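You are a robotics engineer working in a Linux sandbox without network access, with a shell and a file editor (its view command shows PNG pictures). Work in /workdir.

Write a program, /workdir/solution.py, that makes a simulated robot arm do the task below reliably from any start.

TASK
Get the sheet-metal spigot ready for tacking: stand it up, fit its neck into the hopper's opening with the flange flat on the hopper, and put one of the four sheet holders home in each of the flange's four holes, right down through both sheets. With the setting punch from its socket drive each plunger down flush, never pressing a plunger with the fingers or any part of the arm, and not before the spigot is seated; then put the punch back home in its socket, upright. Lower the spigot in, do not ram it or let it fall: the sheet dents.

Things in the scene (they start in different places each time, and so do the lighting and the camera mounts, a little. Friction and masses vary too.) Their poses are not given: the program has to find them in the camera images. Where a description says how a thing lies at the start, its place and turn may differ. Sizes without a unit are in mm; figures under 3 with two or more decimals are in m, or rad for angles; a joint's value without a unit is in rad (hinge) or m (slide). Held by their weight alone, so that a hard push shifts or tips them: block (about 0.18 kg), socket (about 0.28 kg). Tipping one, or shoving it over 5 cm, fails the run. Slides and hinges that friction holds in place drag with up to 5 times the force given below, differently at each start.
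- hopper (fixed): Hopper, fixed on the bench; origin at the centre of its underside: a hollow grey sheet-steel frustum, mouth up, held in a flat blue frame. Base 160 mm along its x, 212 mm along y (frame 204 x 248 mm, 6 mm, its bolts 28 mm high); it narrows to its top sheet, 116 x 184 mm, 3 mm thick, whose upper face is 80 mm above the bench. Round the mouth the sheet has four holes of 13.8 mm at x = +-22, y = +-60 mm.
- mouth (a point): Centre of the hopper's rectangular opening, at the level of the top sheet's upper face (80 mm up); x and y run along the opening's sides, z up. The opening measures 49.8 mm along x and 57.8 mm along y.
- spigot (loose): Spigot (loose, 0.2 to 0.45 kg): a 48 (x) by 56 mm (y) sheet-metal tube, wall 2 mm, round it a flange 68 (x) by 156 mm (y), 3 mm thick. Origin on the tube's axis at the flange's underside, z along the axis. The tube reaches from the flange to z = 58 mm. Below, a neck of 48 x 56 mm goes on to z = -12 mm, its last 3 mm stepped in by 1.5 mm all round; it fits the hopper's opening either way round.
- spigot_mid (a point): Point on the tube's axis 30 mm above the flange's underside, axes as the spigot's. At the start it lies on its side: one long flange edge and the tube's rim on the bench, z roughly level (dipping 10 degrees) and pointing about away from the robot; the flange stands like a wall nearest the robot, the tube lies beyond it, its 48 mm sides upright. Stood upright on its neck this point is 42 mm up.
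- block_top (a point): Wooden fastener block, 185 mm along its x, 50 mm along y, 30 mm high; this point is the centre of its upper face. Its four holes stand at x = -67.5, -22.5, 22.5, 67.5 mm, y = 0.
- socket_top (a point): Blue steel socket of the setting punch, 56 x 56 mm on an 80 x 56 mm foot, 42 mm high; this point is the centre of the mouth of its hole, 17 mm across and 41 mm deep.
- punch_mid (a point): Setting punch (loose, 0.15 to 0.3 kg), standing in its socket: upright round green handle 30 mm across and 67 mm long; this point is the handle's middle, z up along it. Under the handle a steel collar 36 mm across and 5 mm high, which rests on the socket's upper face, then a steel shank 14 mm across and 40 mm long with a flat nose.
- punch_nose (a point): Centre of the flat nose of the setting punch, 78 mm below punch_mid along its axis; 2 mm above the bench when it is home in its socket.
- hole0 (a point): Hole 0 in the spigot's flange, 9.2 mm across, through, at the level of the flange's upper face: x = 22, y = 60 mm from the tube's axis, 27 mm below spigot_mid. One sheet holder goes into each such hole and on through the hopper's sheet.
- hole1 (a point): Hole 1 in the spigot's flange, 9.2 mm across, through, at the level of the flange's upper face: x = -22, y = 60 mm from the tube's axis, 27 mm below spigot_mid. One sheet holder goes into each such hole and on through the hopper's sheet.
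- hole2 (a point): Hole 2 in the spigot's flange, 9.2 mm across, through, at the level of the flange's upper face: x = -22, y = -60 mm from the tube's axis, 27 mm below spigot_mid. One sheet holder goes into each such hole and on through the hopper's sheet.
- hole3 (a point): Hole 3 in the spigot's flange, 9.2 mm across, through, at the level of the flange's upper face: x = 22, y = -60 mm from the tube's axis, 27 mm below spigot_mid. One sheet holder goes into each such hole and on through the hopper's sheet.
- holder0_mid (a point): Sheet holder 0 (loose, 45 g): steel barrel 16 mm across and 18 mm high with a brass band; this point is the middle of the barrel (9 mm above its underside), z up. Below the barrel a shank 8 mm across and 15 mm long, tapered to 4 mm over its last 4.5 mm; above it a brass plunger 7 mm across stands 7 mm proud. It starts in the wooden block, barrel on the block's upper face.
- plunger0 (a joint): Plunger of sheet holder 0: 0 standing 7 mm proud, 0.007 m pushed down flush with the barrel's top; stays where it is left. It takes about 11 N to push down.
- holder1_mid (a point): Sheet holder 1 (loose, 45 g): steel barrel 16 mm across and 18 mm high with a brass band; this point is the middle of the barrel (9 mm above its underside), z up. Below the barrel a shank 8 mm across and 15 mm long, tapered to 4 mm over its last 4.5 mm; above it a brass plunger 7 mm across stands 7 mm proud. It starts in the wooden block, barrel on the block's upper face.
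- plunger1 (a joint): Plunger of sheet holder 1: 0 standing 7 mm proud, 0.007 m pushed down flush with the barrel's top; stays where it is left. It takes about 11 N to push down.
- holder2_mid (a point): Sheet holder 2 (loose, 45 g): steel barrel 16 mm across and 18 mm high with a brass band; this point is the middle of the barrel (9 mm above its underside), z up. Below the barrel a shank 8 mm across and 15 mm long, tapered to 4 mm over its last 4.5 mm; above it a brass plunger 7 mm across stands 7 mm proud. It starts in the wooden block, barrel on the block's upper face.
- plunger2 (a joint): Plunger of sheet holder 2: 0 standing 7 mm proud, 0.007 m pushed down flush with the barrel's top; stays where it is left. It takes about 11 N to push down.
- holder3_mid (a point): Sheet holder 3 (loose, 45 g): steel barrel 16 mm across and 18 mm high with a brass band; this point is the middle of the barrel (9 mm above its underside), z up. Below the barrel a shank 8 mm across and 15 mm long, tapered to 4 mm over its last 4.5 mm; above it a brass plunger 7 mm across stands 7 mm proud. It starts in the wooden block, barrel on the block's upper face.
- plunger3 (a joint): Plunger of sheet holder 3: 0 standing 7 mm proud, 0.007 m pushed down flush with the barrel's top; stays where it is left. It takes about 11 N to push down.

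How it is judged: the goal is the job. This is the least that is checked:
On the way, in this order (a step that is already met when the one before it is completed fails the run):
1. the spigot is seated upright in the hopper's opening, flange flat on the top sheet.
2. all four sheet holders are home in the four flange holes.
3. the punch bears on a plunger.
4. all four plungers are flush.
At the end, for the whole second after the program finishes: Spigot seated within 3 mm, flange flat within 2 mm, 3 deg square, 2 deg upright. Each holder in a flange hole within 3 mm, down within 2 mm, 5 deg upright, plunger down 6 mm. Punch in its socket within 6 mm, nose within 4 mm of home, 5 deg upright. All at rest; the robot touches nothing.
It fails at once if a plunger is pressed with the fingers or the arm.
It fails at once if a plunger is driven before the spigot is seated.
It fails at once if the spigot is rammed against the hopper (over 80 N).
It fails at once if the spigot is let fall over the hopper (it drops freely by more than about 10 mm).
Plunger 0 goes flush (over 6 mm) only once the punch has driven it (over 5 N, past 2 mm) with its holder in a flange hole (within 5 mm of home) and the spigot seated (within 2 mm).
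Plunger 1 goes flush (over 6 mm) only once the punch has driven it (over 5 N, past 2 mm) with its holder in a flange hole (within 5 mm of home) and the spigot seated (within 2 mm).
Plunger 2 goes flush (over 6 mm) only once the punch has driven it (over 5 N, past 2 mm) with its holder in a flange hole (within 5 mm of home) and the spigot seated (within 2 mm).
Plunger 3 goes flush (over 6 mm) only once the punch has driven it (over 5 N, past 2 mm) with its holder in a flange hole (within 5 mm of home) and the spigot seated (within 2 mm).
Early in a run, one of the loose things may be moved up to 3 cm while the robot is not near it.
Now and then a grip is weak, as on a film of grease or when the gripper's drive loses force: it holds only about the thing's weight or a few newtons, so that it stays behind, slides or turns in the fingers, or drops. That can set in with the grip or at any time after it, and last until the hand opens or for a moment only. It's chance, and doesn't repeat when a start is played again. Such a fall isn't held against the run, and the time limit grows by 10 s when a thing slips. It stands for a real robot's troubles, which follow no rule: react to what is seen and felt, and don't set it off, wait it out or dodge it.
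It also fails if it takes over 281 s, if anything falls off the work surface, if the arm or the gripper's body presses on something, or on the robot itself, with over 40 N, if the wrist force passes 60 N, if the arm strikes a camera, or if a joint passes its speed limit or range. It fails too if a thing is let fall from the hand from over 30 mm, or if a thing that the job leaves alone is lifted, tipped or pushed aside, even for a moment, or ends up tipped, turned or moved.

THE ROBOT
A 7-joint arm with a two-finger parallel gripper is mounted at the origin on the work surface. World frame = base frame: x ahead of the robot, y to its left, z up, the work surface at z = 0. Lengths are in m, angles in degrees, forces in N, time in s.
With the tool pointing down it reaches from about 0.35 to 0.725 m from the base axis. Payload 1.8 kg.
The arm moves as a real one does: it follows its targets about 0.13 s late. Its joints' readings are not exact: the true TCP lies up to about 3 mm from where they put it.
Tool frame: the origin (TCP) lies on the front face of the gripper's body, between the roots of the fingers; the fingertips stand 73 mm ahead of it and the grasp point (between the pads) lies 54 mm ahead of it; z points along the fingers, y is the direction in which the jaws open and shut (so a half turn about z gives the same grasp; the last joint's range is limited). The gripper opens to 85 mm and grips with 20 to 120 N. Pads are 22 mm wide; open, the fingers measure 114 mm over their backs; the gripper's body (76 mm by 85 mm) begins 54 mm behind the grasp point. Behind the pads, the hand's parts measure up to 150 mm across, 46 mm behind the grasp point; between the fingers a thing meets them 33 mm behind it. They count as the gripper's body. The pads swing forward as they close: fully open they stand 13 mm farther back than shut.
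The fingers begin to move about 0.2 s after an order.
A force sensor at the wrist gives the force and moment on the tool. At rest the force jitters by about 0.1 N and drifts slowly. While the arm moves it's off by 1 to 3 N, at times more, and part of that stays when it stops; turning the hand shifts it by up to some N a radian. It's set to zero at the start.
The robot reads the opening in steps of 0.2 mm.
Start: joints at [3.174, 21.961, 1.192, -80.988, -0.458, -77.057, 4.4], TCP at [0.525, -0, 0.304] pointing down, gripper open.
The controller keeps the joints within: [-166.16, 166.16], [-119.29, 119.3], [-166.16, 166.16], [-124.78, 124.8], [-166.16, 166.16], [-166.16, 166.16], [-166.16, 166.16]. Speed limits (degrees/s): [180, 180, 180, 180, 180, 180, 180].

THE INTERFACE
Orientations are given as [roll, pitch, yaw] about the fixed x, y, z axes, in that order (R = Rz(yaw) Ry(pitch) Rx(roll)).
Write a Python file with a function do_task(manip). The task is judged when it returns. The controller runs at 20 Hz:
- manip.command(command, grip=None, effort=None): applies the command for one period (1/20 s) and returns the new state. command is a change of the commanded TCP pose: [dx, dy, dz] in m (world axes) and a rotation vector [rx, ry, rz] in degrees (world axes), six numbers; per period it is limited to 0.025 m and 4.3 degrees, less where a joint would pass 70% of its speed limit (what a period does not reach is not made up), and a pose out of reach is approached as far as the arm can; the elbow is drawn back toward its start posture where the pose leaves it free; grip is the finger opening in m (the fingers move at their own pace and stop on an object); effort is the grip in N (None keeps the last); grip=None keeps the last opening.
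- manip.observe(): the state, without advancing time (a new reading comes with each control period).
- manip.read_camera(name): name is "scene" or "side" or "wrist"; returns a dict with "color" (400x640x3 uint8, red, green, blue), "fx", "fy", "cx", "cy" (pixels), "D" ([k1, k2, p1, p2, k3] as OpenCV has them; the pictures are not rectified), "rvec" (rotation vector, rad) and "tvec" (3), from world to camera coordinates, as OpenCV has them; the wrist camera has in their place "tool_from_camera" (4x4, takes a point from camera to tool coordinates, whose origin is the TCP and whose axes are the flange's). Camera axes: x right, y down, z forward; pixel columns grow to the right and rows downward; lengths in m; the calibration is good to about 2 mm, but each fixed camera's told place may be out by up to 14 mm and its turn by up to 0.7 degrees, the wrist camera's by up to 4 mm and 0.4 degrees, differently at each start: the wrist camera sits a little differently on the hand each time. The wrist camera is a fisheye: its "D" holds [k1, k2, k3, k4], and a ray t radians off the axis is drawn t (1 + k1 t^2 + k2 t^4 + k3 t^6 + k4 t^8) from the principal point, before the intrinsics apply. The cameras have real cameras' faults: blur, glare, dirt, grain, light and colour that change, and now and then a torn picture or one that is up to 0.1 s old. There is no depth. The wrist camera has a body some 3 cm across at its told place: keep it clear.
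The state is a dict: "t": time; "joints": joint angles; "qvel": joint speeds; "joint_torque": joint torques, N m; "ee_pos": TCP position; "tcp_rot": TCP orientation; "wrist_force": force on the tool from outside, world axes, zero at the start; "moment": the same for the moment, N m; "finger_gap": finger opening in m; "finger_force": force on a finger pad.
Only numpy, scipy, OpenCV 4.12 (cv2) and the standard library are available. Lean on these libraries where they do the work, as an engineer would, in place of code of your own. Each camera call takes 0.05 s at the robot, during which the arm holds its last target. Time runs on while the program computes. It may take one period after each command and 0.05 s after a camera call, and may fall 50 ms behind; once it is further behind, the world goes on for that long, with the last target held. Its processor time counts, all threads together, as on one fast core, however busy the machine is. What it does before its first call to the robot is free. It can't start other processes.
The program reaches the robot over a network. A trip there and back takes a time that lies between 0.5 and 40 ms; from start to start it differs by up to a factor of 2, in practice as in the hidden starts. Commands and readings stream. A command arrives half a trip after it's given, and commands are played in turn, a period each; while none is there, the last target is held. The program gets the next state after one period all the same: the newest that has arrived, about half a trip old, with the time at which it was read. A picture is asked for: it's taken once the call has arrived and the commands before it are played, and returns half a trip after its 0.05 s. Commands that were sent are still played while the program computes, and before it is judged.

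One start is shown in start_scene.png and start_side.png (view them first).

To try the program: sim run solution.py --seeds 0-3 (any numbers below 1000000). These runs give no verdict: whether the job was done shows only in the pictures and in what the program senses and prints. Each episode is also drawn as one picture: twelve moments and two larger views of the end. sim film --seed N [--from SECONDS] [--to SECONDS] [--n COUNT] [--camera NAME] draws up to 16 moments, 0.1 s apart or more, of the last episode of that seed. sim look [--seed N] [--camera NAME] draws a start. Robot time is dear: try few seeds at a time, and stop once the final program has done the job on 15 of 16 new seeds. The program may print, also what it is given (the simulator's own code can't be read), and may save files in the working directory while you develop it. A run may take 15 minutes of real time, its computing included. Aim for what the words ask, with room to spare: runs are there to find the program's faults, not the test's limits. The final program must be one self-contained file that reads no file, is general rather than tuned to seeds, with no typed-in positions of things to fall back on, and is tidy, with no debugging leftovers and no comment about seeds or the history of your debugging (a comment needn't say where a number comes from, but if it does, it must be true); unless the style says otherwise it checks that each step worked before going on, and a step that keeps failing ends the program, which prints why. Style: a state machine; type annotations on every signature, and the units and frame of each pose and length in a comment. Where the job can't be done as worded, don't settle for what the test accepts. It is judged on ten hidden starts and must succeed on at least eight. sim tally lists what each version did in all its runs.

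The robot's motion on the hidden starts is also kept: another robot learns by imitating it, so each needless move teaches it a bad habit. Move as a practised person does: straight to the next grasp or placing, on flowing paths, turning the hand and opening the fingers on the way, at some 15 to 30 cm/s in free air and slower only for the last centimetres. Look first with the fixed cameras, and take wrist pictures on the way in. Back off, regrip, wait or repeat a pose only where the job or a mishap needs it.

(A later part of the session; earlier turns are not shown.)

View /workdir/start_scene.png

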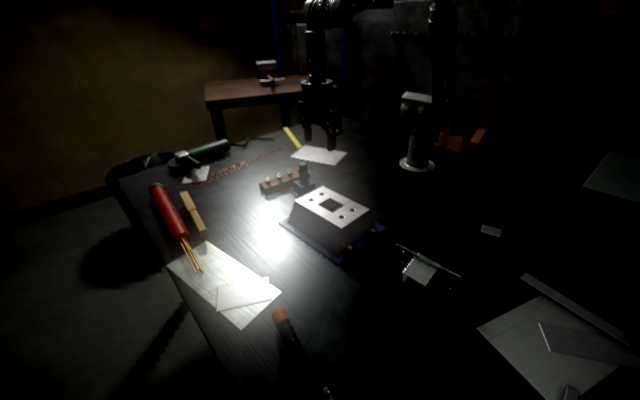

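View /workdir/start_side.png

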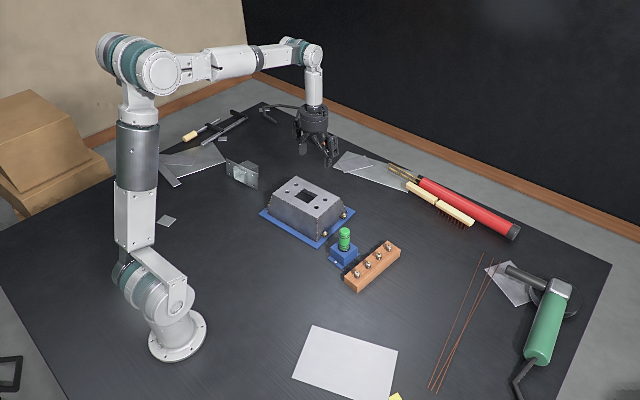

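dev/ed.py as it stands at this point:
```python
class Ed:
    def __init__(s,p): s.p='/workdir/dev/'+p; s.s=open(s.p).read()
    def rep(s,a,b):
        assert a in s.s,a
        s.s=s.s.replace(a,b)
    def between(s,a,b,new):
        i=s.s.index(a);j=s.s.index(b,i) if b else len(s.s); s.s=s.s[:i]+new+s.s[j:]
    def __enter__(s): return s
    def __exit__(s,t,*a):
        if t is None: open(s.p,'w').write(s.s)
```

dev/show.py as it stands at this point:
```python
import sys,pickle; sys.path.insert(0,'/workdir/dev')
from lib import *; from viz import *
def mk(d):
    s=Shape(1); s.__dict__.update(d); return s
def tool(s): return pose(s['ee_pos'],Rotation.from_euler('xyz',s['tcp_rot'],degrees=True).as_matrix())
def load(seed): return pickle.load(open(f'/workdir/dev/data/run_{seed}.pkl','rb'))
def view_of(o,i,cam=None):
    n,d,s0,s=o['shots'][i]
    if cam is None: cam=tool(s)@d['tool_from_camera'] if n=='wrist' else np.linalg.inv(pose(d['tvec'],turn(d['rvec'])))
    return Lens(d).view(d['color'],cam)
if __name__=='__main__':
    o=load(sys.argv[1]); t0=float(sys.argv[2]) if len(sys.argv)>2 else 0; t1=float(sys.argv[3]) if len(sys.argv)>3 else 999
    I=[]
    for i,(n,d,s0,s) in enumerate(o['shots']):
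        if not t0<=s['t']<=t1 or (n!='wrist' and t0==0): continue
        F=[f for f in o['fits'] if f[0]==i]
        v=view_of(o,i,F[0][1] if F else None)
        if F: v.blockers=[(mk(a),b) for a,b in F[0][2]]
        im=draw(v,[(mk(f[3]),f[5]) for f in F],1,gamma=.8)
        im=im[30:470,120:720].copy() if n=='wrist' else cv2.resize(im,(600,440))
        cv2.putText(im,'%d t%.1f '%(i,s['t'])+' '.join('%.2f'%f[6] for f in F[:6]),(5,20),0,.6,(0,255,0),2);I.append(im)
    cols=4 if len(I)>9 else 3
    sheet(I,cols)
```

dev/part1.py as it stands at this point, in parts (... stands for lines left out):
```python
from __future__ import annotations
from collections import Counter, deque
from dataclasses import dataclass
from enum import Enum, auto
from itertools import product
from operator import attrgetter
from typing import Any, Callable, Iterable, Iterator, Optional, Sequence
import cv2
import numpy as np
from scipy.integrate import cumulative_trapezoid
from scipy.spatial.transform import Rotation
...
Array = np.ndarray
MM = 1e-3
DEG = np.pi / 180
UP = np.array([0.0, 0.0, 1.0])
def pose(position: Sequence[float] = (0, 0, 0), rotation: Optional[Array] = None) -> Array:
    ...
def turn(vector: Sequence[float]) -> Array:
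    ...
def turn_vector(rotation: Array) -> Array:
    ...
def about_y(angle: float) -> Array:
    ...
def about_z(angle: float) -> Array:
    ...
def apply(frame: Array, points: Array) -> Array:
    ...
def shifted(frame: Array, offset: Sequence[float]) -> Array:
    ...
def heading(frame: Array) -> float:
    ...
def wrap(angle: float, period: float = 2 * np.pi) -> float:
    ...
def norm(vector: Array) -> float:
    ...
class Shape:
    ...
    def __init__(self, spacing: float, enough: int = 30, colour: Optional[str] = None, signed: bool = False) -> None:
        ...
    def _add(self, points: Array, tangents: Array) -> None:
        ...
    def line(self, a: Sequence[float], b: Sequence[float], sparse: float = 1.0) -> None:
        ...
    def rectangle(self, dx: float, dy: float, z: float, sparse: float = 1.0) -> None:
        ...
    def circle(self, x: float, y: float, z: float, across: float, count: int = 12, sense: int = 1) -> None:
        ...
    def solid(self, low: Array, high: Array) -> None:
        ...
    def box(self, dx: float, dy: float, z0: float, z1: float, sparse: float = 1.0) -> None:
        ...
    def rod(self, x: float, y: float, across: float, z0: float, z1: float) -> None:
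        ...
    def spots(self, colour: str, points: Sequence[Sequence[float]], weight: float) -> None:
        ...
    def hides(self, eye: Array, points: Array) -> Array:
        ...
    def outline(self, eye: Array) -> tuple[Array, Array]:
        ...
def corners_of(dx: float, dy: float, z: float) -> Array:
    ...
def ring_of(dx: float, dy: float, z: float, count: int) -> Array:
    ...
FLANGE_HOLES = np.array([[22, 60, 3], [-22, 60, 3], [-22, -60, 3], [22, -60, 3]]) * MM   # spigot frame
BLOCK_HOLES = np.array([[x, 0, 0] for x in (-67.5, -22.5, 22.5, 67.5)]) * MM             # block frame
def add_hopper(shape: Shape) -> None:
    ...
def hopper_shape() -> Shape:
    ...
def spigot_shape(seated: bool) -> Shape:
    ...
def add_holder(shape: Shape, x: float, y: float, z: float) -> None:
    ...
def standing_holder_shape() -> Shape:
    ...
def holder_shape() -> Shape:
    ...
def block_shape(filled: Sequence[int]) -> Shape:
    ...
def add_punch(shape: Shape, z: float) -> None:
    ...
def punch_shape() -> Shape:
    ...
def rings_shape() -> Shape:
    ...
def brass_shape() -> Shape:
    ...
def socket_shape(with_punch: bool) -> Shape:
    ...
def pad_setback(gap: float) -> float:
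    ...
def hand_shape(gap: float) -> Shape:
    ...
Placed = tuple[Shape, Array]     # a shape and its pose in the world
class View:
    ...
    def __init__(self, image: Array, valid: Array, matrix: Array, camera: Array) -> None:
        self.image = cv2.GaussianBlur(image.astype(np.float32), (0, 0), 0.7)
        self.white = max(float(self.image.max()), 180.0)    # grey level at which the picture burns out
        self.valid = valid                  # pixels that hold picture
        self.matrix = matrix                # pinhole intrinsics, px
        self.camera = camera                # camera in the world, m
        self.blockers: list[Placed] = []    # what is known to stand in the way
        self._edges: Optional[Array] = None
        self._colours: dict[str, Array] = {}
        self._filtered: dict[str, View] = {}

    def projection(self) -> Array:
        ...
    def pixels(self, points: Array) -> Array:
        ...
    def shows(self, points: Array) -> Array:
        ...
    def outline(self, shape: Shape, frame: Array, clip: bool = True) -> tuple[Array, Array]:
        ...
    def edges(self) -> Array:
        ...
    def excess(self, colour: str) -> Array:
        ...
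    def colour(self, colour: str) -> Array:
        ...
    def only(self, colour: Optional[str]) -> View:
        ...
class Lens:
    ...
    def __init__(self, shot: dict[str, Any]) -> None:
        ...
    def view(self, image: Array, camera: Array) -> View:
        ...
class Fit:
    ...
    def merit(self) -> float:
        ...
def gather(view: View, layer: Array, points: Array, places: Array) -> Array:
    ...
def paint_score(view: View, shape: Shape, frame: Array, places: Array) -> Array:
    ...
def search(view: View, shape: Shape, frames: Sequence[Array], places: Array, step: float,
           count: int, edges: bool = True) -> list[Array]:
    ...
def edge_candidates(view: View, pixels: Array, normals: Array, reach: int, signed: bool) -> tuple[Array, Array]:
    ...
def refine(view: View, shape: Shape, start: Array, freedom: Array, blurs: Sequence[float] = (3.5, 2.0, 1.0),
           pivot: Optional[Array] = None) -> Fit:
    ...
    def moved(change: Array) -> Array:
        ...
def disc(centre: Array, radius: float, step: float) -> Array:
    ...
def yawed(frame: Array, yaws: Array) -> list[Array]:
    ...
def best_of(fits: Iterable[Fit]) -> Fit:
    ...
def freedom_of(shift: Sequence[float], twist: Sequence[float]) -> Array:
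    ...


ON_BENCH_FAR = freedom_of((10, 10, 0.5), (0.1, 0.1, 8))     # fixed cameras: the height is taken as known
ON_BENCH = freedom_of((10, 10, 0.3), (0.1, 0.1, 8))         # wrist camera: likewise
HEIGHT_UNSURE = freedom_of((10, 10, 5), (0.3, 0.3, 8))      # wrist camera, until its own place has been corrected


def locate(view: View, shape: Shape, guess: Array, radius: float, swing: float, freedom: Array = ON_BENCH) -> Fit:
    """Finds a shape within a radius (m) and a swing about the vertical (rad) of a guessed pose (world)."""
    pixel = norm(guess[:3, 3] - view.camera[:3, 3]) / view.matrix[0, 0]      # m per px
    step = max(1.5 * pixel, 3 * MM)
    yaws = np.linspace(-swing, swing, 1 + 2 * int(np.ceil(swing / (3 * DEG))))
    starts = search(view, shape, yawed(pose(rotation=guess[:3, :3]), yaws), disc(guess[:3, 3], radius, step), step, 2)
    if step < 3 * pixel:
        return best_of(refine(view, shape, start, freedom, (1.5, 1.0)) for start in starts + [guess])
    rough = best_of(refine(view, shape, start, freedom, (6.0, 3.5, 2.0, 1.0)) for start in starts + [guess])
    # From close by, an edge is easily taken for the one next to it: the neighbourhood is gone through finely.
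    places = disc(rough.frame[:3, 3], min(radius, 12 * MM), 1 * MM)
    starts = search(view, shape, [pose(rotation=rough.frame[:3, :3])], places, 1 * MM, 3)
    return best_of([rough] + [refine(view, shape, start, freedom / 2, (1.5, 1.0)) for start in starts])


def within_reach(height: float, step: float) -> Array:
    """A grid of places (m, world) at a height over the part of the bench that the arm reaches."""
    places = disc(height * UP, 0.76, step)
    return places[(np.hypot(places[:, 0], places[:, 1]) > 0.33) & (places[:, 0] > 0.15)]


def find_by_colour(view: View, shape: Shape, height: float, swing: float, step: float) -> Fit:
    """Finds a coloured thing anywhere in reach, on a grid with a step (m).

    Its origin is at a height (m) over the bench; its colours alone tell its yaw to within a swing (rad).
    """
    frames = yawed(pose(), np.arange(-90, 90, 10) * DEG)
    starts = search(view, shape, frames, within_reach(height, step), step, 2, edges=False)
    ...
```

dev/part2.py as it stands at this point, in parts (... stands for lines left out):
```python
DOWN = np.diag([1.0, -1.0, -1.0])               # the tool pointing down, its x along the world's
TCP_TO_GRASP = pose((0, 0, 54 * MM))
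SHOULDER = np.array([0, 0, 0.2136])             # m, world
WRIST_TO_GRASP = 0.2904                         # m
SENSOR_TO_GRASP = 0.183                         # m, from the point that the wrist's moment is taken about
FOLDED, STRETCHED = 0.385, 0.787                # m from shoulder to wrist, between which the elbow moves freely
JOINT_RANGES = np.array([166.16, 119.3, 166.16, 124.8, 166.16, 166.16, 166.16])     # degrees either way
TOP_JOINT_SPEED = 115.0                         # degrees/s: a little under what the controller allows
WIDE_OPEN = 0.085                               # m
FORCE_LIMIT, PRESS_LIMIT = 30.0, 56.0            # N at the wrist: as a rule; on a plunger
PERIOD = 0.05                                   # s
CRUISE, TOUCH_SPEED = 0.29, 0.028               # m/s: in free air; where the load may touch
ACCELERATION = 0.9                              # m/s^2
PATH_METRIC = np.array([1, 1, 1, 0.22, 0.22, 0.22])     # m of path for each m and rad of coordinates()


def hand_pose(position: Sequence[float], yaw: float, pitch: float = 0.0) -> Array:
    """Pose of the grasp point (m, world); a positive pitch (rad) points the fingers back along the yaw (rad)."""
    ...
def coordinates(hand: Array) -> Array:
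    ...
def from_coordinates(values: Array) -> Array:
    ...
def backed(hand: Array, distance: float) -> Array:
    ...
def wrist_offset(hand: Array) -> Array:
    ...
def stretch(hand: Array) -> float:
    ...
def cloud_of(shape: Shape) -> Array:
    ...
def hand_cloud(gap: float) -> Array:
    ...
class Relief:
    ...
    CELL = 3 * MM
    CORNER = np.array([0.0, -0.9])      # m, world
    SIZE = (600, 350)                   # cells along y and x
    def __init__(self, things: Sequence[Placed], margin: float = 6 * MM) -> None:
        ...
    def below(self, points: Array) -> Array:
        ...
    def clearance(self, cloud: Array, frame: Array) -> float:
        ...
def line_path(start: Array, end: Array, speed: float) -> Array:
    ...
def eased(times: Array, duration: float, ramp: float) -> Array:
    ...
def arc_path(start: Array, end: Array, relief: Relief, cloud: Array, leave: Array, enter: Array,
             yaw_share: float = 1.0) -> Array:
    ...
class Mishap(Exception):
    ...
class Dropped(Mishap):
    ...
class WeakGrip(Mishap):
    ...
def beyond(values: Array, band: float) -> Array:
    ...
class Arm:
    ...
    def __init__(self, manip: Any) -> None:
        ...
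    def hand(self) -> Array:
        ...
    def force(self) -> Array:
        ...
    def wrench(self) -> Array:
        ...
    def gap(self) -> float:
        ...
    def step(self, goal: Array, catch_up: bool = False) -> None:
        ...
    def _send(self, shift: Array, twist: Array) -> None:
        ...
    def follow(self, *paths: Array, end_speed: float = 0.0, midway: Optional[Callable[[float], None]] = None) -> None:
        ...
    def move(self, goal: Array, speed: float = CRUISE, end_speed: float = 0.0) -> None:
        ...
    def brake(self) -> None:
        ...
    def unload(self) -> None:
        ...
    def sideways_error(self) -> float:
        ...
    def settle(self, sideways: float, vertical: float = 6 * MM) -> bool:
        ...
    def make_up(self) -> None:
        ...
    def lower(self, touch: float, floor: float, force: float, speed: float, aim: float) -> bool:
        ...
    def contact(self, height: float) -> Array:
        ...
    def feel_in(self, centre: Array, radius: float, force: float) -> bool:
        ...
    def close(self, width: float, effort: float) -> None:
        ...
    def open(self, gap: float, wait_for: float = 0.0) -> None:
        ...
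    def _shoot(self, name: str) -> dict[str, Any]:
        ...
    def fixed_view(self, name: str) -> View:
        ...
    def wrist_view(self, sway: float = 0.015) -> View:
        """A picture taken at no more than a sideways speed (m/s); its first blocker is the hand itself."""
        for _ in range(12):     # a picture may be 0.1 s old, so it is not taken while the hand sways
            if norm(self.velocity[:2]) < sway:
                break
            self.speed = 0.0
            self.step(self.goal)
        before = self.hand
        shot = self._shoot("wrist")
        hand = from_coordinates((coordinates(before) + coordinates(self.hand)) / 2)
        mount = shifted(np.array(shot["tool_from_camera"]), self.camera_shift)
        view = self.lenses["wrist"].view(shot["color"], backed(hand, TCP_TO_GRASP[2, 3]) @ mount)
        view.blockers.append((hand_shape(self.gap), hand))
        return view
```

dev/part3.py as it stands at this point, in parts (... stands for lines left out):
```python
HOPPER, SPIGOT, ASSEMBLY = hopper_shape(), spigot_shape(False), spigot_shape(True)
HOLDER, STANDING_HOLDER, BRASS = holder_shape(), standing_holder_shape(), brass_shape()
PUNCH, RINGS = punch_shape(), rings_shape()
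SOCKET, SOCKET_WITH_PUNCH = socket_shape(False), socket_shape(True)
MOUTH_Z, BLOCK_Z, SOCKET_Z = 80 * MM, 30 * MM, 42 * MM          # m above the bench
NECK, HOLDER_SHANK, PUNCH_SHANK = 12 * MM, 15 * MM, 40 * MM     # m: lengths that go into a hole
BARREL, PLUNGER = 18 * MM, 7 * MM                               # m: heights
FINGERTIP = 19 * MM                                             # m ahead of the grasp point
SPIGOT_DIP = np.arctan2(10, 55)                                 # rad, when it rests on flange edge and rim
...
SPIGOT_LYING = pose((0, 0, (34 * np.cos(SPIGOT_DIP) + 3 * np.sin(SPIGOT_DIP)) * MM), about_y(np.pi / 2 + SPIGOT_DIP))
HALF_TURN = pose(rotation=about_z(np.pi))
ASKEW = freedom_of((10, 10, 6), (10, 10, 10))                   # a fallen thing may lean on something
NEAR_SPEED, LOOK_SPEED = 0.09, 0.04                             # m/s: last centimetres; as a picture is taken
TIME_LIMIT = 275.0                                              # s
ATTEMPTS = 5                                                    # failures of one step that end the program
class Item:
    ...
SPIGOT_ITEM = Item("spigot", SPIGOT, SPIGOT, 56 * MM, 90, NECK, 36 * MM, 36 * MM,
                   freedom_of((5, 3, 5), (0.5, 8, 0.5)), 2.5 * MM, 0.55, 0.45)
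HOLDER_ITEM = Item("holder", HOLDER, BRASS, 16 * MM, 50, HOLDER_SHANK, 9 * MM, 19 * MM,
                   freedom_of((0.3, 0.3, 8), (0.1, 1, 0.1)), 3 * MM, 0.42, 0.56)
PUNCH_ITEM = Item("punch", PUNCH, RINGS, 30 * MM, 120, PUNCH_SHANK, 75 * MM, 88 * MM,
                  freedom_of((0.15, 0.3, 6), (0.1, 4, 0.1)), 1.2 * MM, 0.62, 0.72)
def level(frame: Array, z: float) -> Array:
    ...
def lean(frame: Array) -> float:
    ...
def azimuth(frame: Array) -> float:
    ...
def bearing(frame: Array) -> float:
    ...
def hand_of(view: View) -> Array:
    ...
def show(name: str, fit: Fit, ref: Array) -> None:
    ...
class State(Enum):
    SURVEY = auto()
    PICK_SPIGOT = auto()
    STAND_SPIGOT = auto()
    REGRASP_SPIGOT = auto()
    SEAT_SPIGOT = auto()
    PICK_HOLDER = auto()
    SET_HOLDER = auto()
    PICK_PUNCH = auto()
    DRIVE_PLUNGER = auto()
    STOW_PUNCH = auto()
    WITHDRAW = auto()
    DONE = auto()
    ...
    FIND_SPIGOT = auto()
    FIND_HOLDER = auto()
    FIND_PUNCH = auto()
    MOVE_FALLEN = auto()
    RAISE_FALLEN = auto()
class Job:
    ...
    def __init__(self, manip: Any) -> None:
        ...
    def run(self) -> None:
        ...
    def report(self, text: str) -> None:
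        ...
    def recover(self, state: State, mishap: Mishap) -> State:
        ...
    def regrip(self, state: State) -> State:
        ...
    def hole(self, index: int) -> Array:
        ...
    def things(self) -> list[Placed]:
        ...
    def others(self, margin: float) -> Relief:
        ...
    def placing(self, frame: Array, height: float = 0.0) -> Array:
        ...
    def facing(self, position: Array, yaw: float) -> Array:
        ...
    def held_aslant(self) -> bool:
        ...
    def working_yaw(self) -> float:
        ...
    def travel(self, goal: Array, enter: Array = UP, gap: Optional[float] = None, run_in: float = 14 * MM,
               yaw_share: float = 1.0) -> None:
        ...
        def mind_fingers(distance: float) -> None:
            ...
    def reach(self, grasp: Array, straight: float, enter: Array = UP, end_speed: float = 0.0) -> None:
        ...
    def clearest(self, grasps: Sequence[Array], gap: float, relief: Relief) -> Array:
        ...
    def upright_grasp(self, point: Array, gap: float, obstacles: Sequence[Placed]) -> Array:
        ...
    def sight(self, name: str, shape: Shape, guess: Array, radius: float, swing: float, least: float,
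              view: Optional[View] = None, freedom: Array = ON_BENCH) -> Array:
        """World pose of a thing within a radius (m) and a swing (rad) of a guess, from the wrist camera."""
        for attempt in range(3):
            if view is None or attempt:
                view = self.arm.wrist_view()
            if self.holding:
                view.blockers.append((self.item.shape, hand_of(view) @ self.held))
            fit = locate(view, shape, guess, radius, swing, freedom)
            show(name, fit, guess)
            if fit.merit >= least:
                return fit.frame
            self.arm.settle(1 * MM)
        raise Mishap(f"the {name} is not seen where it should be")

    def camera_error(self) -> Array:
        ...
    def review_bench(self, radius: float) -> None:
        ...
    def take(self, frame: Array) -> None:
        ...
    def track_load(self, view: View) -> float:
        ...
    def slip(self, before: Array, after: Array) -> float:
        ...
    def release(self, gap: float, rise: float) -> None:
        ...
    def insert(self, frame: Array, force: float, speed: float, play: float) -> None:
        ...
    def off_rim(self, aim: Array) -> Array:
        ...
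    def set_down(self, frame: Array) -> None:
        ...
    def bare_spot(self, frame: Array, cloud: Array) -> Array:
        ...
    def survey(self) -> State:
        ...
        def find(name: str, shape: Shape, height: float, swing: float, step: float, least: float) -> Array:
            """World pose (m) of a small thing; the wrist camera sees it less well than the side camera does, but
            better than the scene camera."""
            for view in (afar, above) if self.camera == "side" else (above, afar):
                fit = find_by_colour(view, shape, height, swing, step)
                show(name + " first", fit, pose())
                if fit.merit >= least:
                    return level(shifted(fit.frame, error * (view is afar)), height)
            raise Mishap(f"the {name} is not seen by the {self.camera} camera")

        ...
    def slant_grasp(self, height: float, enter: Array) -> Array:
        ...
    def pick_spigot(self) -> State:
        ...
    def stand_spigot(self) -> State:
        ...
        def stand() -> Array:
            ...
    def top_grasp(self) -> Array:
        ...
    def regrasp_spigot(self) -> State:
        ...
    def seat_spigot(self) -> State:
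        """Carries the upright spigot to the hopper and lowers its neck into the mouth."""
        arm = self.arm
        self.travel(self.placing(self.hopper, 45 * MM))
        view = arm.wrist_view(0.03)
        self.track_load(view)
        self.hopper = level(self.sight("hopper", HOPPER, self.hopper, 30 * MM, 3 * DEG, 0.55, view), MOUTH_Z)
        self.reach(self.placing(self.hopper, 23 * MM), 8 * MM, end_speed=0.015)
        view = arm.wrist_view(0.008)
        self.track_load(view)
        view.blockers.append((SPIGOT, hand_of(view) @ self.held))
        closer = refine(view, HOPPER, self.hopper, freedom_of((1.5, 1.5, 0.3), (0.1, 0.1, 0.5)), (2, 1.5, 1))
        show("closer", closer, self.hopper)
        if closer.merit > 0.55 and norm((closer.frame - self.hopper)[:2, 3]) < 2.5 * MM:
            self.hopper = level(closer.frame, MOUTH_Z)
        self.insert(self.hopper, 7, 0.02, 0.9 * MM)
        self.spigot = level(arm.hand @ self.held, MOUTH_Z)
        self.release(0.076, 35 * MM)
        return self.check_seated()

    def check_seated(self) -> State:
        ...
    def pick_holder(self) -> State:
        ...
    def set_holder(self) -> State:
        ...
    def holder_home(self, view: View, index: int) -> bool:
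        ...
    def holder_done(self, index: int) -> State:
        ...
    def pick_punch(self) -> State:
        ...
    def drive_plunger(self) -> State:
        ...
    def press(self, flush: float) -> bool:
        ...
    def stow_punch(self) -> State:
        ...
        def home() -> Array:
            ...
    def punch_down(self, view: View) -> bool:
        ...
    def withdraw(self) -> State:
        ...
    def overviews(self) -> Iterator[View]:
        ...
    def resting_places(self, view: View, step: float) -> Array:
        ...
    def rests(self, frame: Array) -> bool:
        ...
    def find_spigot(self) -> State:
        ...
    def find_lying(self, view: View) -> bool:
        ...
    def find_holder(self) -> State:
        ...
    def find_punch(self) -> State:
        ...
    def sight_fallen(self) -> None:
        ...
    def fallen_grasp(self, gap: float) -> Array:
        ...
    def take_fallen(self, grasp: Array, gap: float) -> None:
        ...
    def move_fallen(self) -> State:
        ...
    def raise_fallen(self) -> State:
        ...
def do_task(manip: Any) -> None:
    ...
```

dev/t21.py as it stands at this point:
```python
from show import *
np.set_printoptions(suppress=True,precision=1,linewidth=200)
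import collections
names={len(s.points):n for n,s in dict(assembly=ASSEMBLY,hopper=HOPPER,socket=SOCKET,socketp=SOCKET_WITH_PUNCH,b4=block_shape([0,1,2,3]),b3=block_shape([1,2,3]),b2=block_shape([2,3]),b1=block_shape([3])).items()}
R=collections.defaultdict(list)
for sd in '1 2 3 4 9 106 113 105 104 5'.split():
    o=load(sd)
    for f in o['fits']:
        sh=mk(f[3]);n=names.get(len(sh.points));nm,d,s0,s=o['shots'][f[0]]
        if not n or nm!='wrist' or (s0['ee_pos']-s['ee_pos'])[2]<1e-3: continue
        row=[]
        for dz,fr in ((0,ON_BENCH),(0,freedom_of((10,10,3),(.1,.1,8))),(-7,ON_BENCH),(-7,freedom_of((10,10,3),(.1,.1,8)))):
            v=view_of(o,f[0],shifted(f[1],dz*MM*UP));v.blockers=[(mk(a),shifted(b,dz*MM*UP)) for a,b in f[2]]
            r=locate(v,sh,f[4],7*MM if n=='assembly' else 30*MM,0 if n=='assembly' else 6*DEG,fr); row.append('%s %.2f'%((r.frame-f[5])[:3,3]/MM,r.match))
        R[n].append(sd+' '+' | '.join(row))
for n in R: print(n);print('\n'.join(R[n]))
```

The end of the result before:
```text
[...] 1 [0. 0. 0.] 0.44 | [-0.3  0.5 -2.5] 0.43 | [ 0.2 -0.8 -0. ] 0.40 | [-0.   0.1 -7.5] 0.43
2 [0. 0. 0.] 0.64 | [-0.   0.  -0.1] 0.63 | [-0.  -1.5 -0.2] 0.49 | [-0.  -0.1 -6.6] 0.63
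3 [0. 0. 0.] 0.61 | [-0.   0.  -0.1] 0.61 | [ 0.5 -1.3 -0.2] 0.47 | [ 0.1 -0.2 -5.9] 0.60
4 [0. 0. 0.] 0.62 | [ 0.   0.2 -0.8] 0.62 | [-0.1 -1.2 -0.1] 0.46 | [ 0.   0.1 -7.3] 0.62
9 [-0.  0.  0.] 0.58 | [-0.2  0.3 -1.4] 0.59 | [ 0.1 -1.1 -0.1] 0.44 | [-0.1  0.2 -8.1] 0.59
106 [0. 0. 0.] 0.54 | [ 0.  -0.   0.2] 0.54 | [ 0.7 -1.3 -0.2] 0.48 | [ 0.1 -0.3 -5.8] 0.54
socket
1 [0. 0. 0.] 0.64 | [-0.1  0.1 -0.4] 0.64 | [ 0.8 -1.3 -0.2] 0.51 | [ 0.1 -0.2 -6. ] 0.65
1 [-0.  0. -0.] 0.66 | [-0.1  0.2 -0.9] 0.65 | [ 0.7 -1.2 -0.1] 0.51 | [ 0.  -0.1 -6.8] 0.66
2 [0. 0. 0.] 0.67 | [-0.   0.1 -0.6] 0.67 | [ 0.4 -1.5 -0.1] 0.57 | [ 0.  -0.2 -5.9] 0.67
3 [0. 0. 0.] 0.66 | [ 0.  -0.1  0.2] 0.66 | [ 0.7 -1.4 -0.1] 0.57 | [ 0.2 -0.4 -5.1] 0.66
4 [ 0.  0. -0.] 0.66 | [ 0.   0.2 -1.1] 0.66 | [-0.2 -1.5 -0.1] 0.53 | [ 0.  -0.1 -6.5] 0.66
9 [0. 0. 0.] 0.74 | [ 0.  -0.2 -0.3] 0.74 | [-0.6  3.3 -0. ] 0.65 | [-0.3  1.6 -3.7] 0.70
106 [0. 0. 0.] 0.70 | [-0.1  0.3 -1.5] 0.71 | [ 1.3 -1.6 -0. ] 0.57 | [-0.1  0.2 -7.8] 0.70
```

```bash
cd /workdir/dev && python3 - <<'P'
from ed import Ed
with Ed('part1.py') as e:
    e.rep('''        self.blockers: list[Placed] = []    # what is known to stand in the way
''','''        self.blockers: list[Placed] = []    # what is known to stand in the way
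        self.climb = 0.0                    # m that the camera has risen since, if the picture is as old as can be
''')
    e.between("def locate(","def within_reach(",'''def locate(view: View, shape: Shape, guess: Array, radius: float, swing: float, freedom: Array = ON_BENCH) -> Fit:
    """Finds a shape within a radius (m) and a swing about the vertical (rad) of a guessed pose (world).

    An old picture from a camera on its way down shows things lower than they are, so their height is left open.
    """
    pixel = norm(guess[:3, 3] - view.camera[:3, 3]) / view.matrix[0, 0]      # m per px
    step = max(1.5 * pixel, 3 * MM)
    yaws = np.linspace(-swing, swing, 1 + 2 * int(np.ceil(swing / (3 * DEG))))
    heights = np.linspace(0, view.climb, 1 + int(abs(view.climb) / (3 * MM)))
    freedom = np.hypot(freedom, (0, 0, 0.4 * view.climb, 0, 0, 0))
    places = np.vstack([disc(guess[:3, 3] + z * UP, radius, step) for z in heights])
    starts = search(view, shape, yawed(pose(rotation=guess[:3, :3]), yaws), places, step, 2)
    if step < 3 * pixel:
        return best_of(refine(view, shape, start, freedom, (1.5, 1.0)) for start in starts + [guess])
    rough = best_of(refine(view, shape, start, freedom, (6.0, 3.5, 2.0, 1.0)) for start in starts + [guess])
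    # From close by, an edge is easily taken for the one next to it: the neighbourhood is gone through finely.
    places = np.vstack([disc(rough.frame[:3, 3] + z * UP, min(radius, 12 * MM), 1 * MM)
                        for z in np.union1d(heights, -heights)])
    starts = search(view, shape, [pose(rotation=rough.frame[:3, :3])], places, 1 * MM, 3)
    return best_of([rough] + [refine(view, shape, start, freedom / 2, (1.5, 1.0)) for start in starts])


''')
with Ed('part2.py') as e:
    e.rep('''        view.blockers.append((hand_shape(self.gap), hand))
''','''        view.blockers.append((hand_shape(self.gap), hand))
        view.climb = PICTURE_AGE * self.velocity[2]
''')
    e.rep("# a picture may be 0.1 s old, so it is not taken","# a picture may be old, so it is not taken")
    e.rep('''PERIOD = 0.05                                   # s
''','''PERIOD, PICTURE_AGE = 0.05, 0.1                 # s; a picture's age at the most
''')
with Ed('part3.py') as e:
    e.rep('''            if fit.merit >= least:
                return fit.frame
            self.arm.settle''','''            if fit.merit >= least and (attempt or norm((fit.frame - guess)[:2, 3]) < radius + 2 * MM):
                return fit.frame
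            self.arm.settle''')
    e.rep("freedom_of((1.5, 1.5, 0.3), (0.1, 0.1, 0.5)), (2, 1.5, 1))","freedom_of((1.5, 1.5, 1.5), (0.1, 0.1, 0.5)), (2, 1.5, 1))")
P
cat part1.py part2.py part3.py > lib.py
cat > t21.py <<'P'
from show import *
np.set_printoptions(suppress=True,precision=1,linewidth=200)
import collections,time
names={len(s.points):n for n,s in dict(assembly=ASSEMBLY,hopper=HOPPER,socket=SOCKET,socketp=SOCKET_WITH_PUNCH,b4=block_shape([0,1,2,3]),b3=block_shape([1,2,3]),b2=block_shape([2,3]),b1=block_shape([3]),spig=SPIGOT).items()}
R=collections.defaultdict(list)
for sd in '1 2 3 4 9 106 113 105 104 5'.split():
    o=load(sd);seen=set()
    for f in o['fits']:
        sh=mk(f[3]);n=names.get(len(sh.points));nm,d,s0,s=o['shots'][f[0]]
        if not n or nm!='wrist' or (s0['ee_pos']-s['ee_pos'])[2]<2.5e-3 or (n=='spig' and s['t']>5) or (n=='hopper' and n in seen): continue
        row=[];seen.add(n)
        for dz in (0,-3.5,-7):
            v=view_of(o,f[0],shifted(f[1],dz*MM*UP));v.blockers=[(mk(a),shifted(b,dz*MM*UP)) for a,b in f[2]];v.climb=-7*MM
            t=time.process_time();r=locate(v,sh,f[4],7*MM if n=='assembly' else 40*MM,0 if n=='assembly' else 12*DEG,HEIGHT_UNSURE if n=='spig' else ON_BENCH); row.append('%s %.2f'%((r.frame-f[5])[:3,3]/MM,r.match))
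        R[n].append(sd+' '+' | '.join(row)+' %.2fs'%(time.process_time()-t))
for n in R: print(n);print('\n'.join(R[n]))
P
python3 t21.py
```

```text
spig
1 [0. 0. 0.] 0.53 | [ 0.   0.  -3.5] 0.53 | [-0.  0. -7.] 0.53 0.38s
2 [-0.  0. -0.] 0.59 | [-0.   0.  -3.5] 0.59 | [-0.  0. -7.] 0.59 0.38s
3 [-0.1  0.  -0. ] 0.64 | [-0.1  0.  -3.5] 0.64 | [-0.1  0.  -7. ] 0.64 0.40s
4 [ 0.1 -0.   0. ] 0.66 | [ 0.1 -0.  -3.5] 0.66 | [ 0.1 -0.  -7. ] 0.66 0.41s
106 [-0. -0. -0.] 0.60 | [ 0.   0.  -3.5] 0.60 | [ 0. -0. -7.] 0.60 0.38s
113 [0. 0. 0.] 0.61 | [ 0.   0.  -3.5] 0.61 | [ 0.1 -0.  -6.9] 0.62 0.39s
105 [ 0. -0. -0.] 0.61 | [ 0.   0.  -3.5] 0.61 | [ 0. -0. -7.] 0.61 0.39s
104 [0.1 0.1 0.1] 0.60 | [ 0.1  0.1 -3.4] 0.60 | [ 0.1  0.  -6.9] 0.60 0.40s
5 [-0.1 -0.1 -0. ] 0.62 | [-0.2 -0.  -3.6] 0.62 | [-0.2 -0.  -7.1] 0.62 0.39s
b4
1 [ 0.   0.1 -0.3] 0.60 | [ 0.   0.1 -4. ] 0.60 | [ 0.   0.1 -7.4] 0.60 0.44s
2 [ 0.2  0.1 -0.7] 0.59 | [ 0.2  0.1 -4.2] 0.59 | [ 0.2  0.1 -7.7] 0.59 0.44s
3 [-0.  -0.1  0.2] 0.64 | [-0.  -0.1 -3.3] 0.64 | [-0.  -0.1 -6.8] 0.65 0.44s
4 [ 0.1  0.1 -0.4] 0.64 | [ 0.1  0.1 -4. ] 0.63 | [ 0.1  0.1 -7.4] 0.63 0.44s
106 [ 0.   0.1 -0.3] 0.66 | [-0.   0.  -3.5] 0.65 | [-0.   0.  -7.1] 0.65 0.41s
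113 [ 0.1  0.2 -0.7] 0.58 | [ 0.1  0.2 -4.2] 0.58 | [ 0.1  0.2 -7.6] 0.58 0.44s
assembly
1 [-0.3  0.5 -2.3] 0.73 | [-0.3  0.5 -6. ] 0.73 | [-0.2  0.5 -9. ] 0.72 0.07s
1 [-0.2  0.1 -0.7] 0.69 | [-0.1  0.1 -4. ] 0.69 | [-0.2  0.1 -7.7] 0.69 0.08s
1 [-0.   0.1 -0.5] 0.68 | [ 0.  -0.1 -3.4] 0.68 | [ 0.  -0.1 -6.9] 0.69 0.09s
1 [-0.3 -0.  -1.2] 0.57 | [ 0.7 -2.3  3.4] 0.57 | [ 0.8 -2.3 -0. ] 0.57 0.08s
2 [ 0.1  0.2 -0.9] 0.75 | [ 0.1  0.1 -4.1] 0.76 | [ 0.1  0.1 -7.6] 0.76 0.08s
2 [-0.   0.  -0.2] 0.67 | [-0.   0.  -3.7] 0.67 | [-0.   0.  -7.2] 0.67 0.09s
2 [-0.   0.3 -1.2] 0.57 | [-0.   0.3 -4.7] 0.57 | [ 0.1  0.6 -8.9] 0.59 0.09s
2 [ 0.3  2.  -3.5] 0.53 | [ 0.3  2.  -7. ] 0.53 | [  0.3   2.  -10.5] 0.53 0.10s
3 [-0.   0.  -0.1] 0.78 | [ 0.   0.  -3.6] 0.78 | [ 0.   0.  -7.1] 0.78 0.07s
3 [-0.   0.1 -0.3] 0.64 | [ 0.  -0.  -3.4] 0.63 | [ 0.  -0.  -6.9] 0.63 0.08s
3 [-0.6  0.8 -2.8] 0.68 | [-0.6  0.8 -6.3] 0.68 | [-0.5  0.8 -9.7] 0.68 0.09s
3 [-0.2  0.3 -0.8] 0.61 | [-0.2  0.3 -4.3] 0.61 | [-0.2  0.3 -7.8] 0.61 0.09s
4 [ 0.1  0.2 -1.1] 0.73 | [ 0.1  0.2 -4.6] 0.73 | [ 0.1  0.2 -8. ] 0.73 0.08s
4 [ 0.4  1.4 -8.7] 0.62 | [  0.4   1.5 -12.2] 0.62 | [  0.5   1.4 -15.6] 0.62 0.09s
4 [ 0.   0.6 -1.9] 0.66 | [ 0.   0.6 -5.4] 0.66 | [ 0.   0.6 -8.9] 0.66 0.09s
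4 [-0.4  0.3 -1.5] 0.66 | [-0.4  0.3 -5.1] 0.66 | [-0.4  0.3 -8.6] 0.66 0.09s
106 [ 0.9  0.6 -4. ] 0.79 | [ 0.9  0.6 -7.5] 0.79 | [  0.9   0.6 -10.9] 0.79 0.08s
106 [ 0.2 -0.3  1.3] 0.62 | [ 0.2 -0.3 -2.2] 0.62 | [ 0.2 -0.3 -5.7] 0.62 0.08s
106 [-0.   0.3 -1.2] 0.63 | [-0.   0.3 -4.7] 0.63 | [ 0.   0.3 -8. ] 0.64 0.09s
106 [-0.2  0.7 -2.7] 0.56 | [-0.2  0.7 -6. ] 0.56 | [-0.2  0.7 -9.4] 0.56 0.09s
113 [ 0.1  0.3 -1.3] 0.76 | [ 0.1  0.3 -4.7] 0.77 | [ 0.1  0.3 -8.2] 0.77 0.08s
b3
1 [ 0.   0.1 -0.3] 0.59 | [ 0.   0.1 -4. ] 0.59 | [ 0.   0.  -7.2] 0.59 0.41s
2 [ 0.   0.  -0.2] 0.60 | [ 0.   0.  -3.7] 0.60 | [ 0.   0.1 -7.3] 0.60 0.42s
3 [-0. -0. -0.] 0.68 | [-0.  -0.  -3.5] 0.68 | [-0. -0. -7.] 0.68 0.41s
4 [ 0.   0.1 -0.5] 0.64 | [ 0.   0.1 -4. ] 0.64 | [ 0.   0.1 -7.4] 0.64 0.43s
106 [ 0.   0.1 -0.4] 0.68 | [ 0.   0.1 -3.9] 0.68 | [ 0.   0.1 -7.4] 0.68 0.42s
b2
1 [-0.1  0.1 -0.7] 0.60 | [-0.1  0.1 -4.1] 0.60 | [-0.1  0.1 -7.6] 0.60 0.40s
2 [-0.1  0.2 -0.5] 0.61 | [-0.1  0.1 -3.8] 0.61 | [-0.1  0.1 -7.2] 0.61 0.41s
3 [-0.1  0.1 -0.4] 0.71 | [-0.1  0.1 -3.8] 0.71 | [-0.1  0.1 -7.5] 0.70 0.42s
4 [-0.   0.1 -0.4] 0.67 | [-0.   0.1 -3.9] 0.67 | [-0.   0.1 -7.4] 0.67 0.40s
106 [-0.1  0.2 -0.6] 0.71 | [-0.1  0.2 -4.2] 0.71 | [-0.1  0.2 -7.5] 0.71 0.41s
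b1
1 [-0.5  0.4 -1.5] 0.51 | [-0.  -0.  -3.3] 0.51 | [-0.2  0.1 -7.2] 0.52 0.36s
2 [-0.1  0.2 -0.8] 0.60 | [-0.1  0.2 -4.3] 0.60 | [-0.1  0.2 -7.6] 0.60 0.38s
3 [-0.1  0.  -0.3] 0.69 | [-0.1  0.1 -3.9] 0.69 | [-0.1  0.  -7.2] 0.69 0.40s
4 [-0.2  0.3 -0.7] 0.68 | [-0.1  0.2 -3.9] 0.68 | [-0.1  0.2 -7.5] 0.68 0.39s
106 [-0.3  0.3 -0.9] 0.72 | [-0.4  0.4 -4.5] 0.72 | [-0.4  0.3 -8. ] 0.72 0.38s
socketp
1 [-0.2  0.2 -1.4] 0.46 | [-0.   0.1 -4. ] 0.46 | [ 0.  -0.1 -6. ] 0.46 0.39s
1 [-0.3  0.5 -2.4] 0.43 | [-0.2  0.3 -5.1] 0.43 | [-0.3  0.4 -9. ] 0.43 0.38s
2 [-0.   0.1 -0.1] 0.63 | [-0.  -0.1 -3. ] 0.64 | [ 0.  -0.1 -6.5] 0.63 0.41s
3 [ 0.2 -0.3  1.6] 0.59 | [ 0.1 -0.1 -2.8] 0.60 | [ 0.1 -0.2 -5.8] 0.60 0.37s
4 [-0.   0.2 -0.8] 0.62 | [-0.   0.  -3.6] 0.62 | [ 0.   0.2 -7.9] 0.62 0.37s
9 [ 0.  -0.   0.1] 0.58 | [-0.1  0.2 -4.7] 0.58 | [-0.   0.1 -7.3] 0.58 0.39s
106 [ 0.2 -0.5  1.8] 0.54 | [ 0.  -0.1 -3. ] 0.54 | [ 0.1 -0.4 -5.6] 0.54 0.38s
socket
1 [-0.1  0.1 -0.4] 0.64 | [ 0.1 -0.2 -2.6] 0.64 | [-0.1  0.1 -7.4] 0.64 0.36s
1 [-0.2  0.2 -0.9] 0.65 | [-0.1  0.1 -3.9] 0.66 | [-0.1  0.2 -7.9] 0.65 0.36s
2 [-0.   0.1 -0.5] 0.67 | [ 0.  -0.1 -3.1] 0.67 | [ 0.  -0.1 -6.6] 0.67 0.09s
3 [ 0.  -0.   0.2] 0.66 | [ 0.1 -0.2 -2.4] 0.66 | [ 0.1 -0.2 -5.9] 0.66 0.09s
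4 [ 0.   0.2 -1. ] 0.67 | [ 0.  -0.1 -3.2] 0.66 | [ 0.   0.2 -8. ] 0.66 0.38s
9 [ 0.8 -4.7 -9.6] 0.75 | [ 0.3 -1.7 -7. ] 0.74 | [  0.3  -1.7 -10.5] 0.74 0.08s
106 [-0.1  0.3 -1.5] 0.71 | [-0.1  0.3 -5. ] 0.71 | [-0.1  0.3 -8.5] 0.71 0.35s
hopper
2 [-0.1 -0.  -1. ] 0.86 | [-0.1 -0.  -4.5] 0.86 | [-0.1 -0.  -8. ] 0.86 0.10s
3 [-0.  -0.  -0.5] 0.86 | [-0. -0. -4.] 0.86 | [-0.  -0.  -7.5] 0.87 0.11s
4 [-0.1 -0.1 -1.6] 0.86 | [-0.1 -0.1 -5.1] 0.86 | [-0.1 -0.1 -8.6] 0.86 0.09s
106 [-0.1 -0.1 -1. ] 0.88 | [-0.1 -0.1 -4.5] 0.88 | [-0.1 -0.1 -8. ] 0.88 0.10s
113 [-0.1 -0.  -1. ] 0.90 | [-0.1 -0.  -4.5] 0.90 | [-0.1 -0.  -8. ] 0.90 0.10s
105 [ 0.1 -0.1 -1.1] 0.71 | [ 0.   1.6 -0.8] 0.72 | [ 0.1  1.5 -4.1] 0.72 0.11s
104 [-0.1 -0.  -0.8] 0.84 | [-0.2 -0.  -5.1] 0.85 | [-0.2 -0.  -8.6] 0.85 0.10s
5 [-0.1 -0.2 -1.1] 0.78 | [-0.1 -0.2 -4.6] 0.78 | [-0.1 -0.2 -8.1] 0.78 0.10s
```

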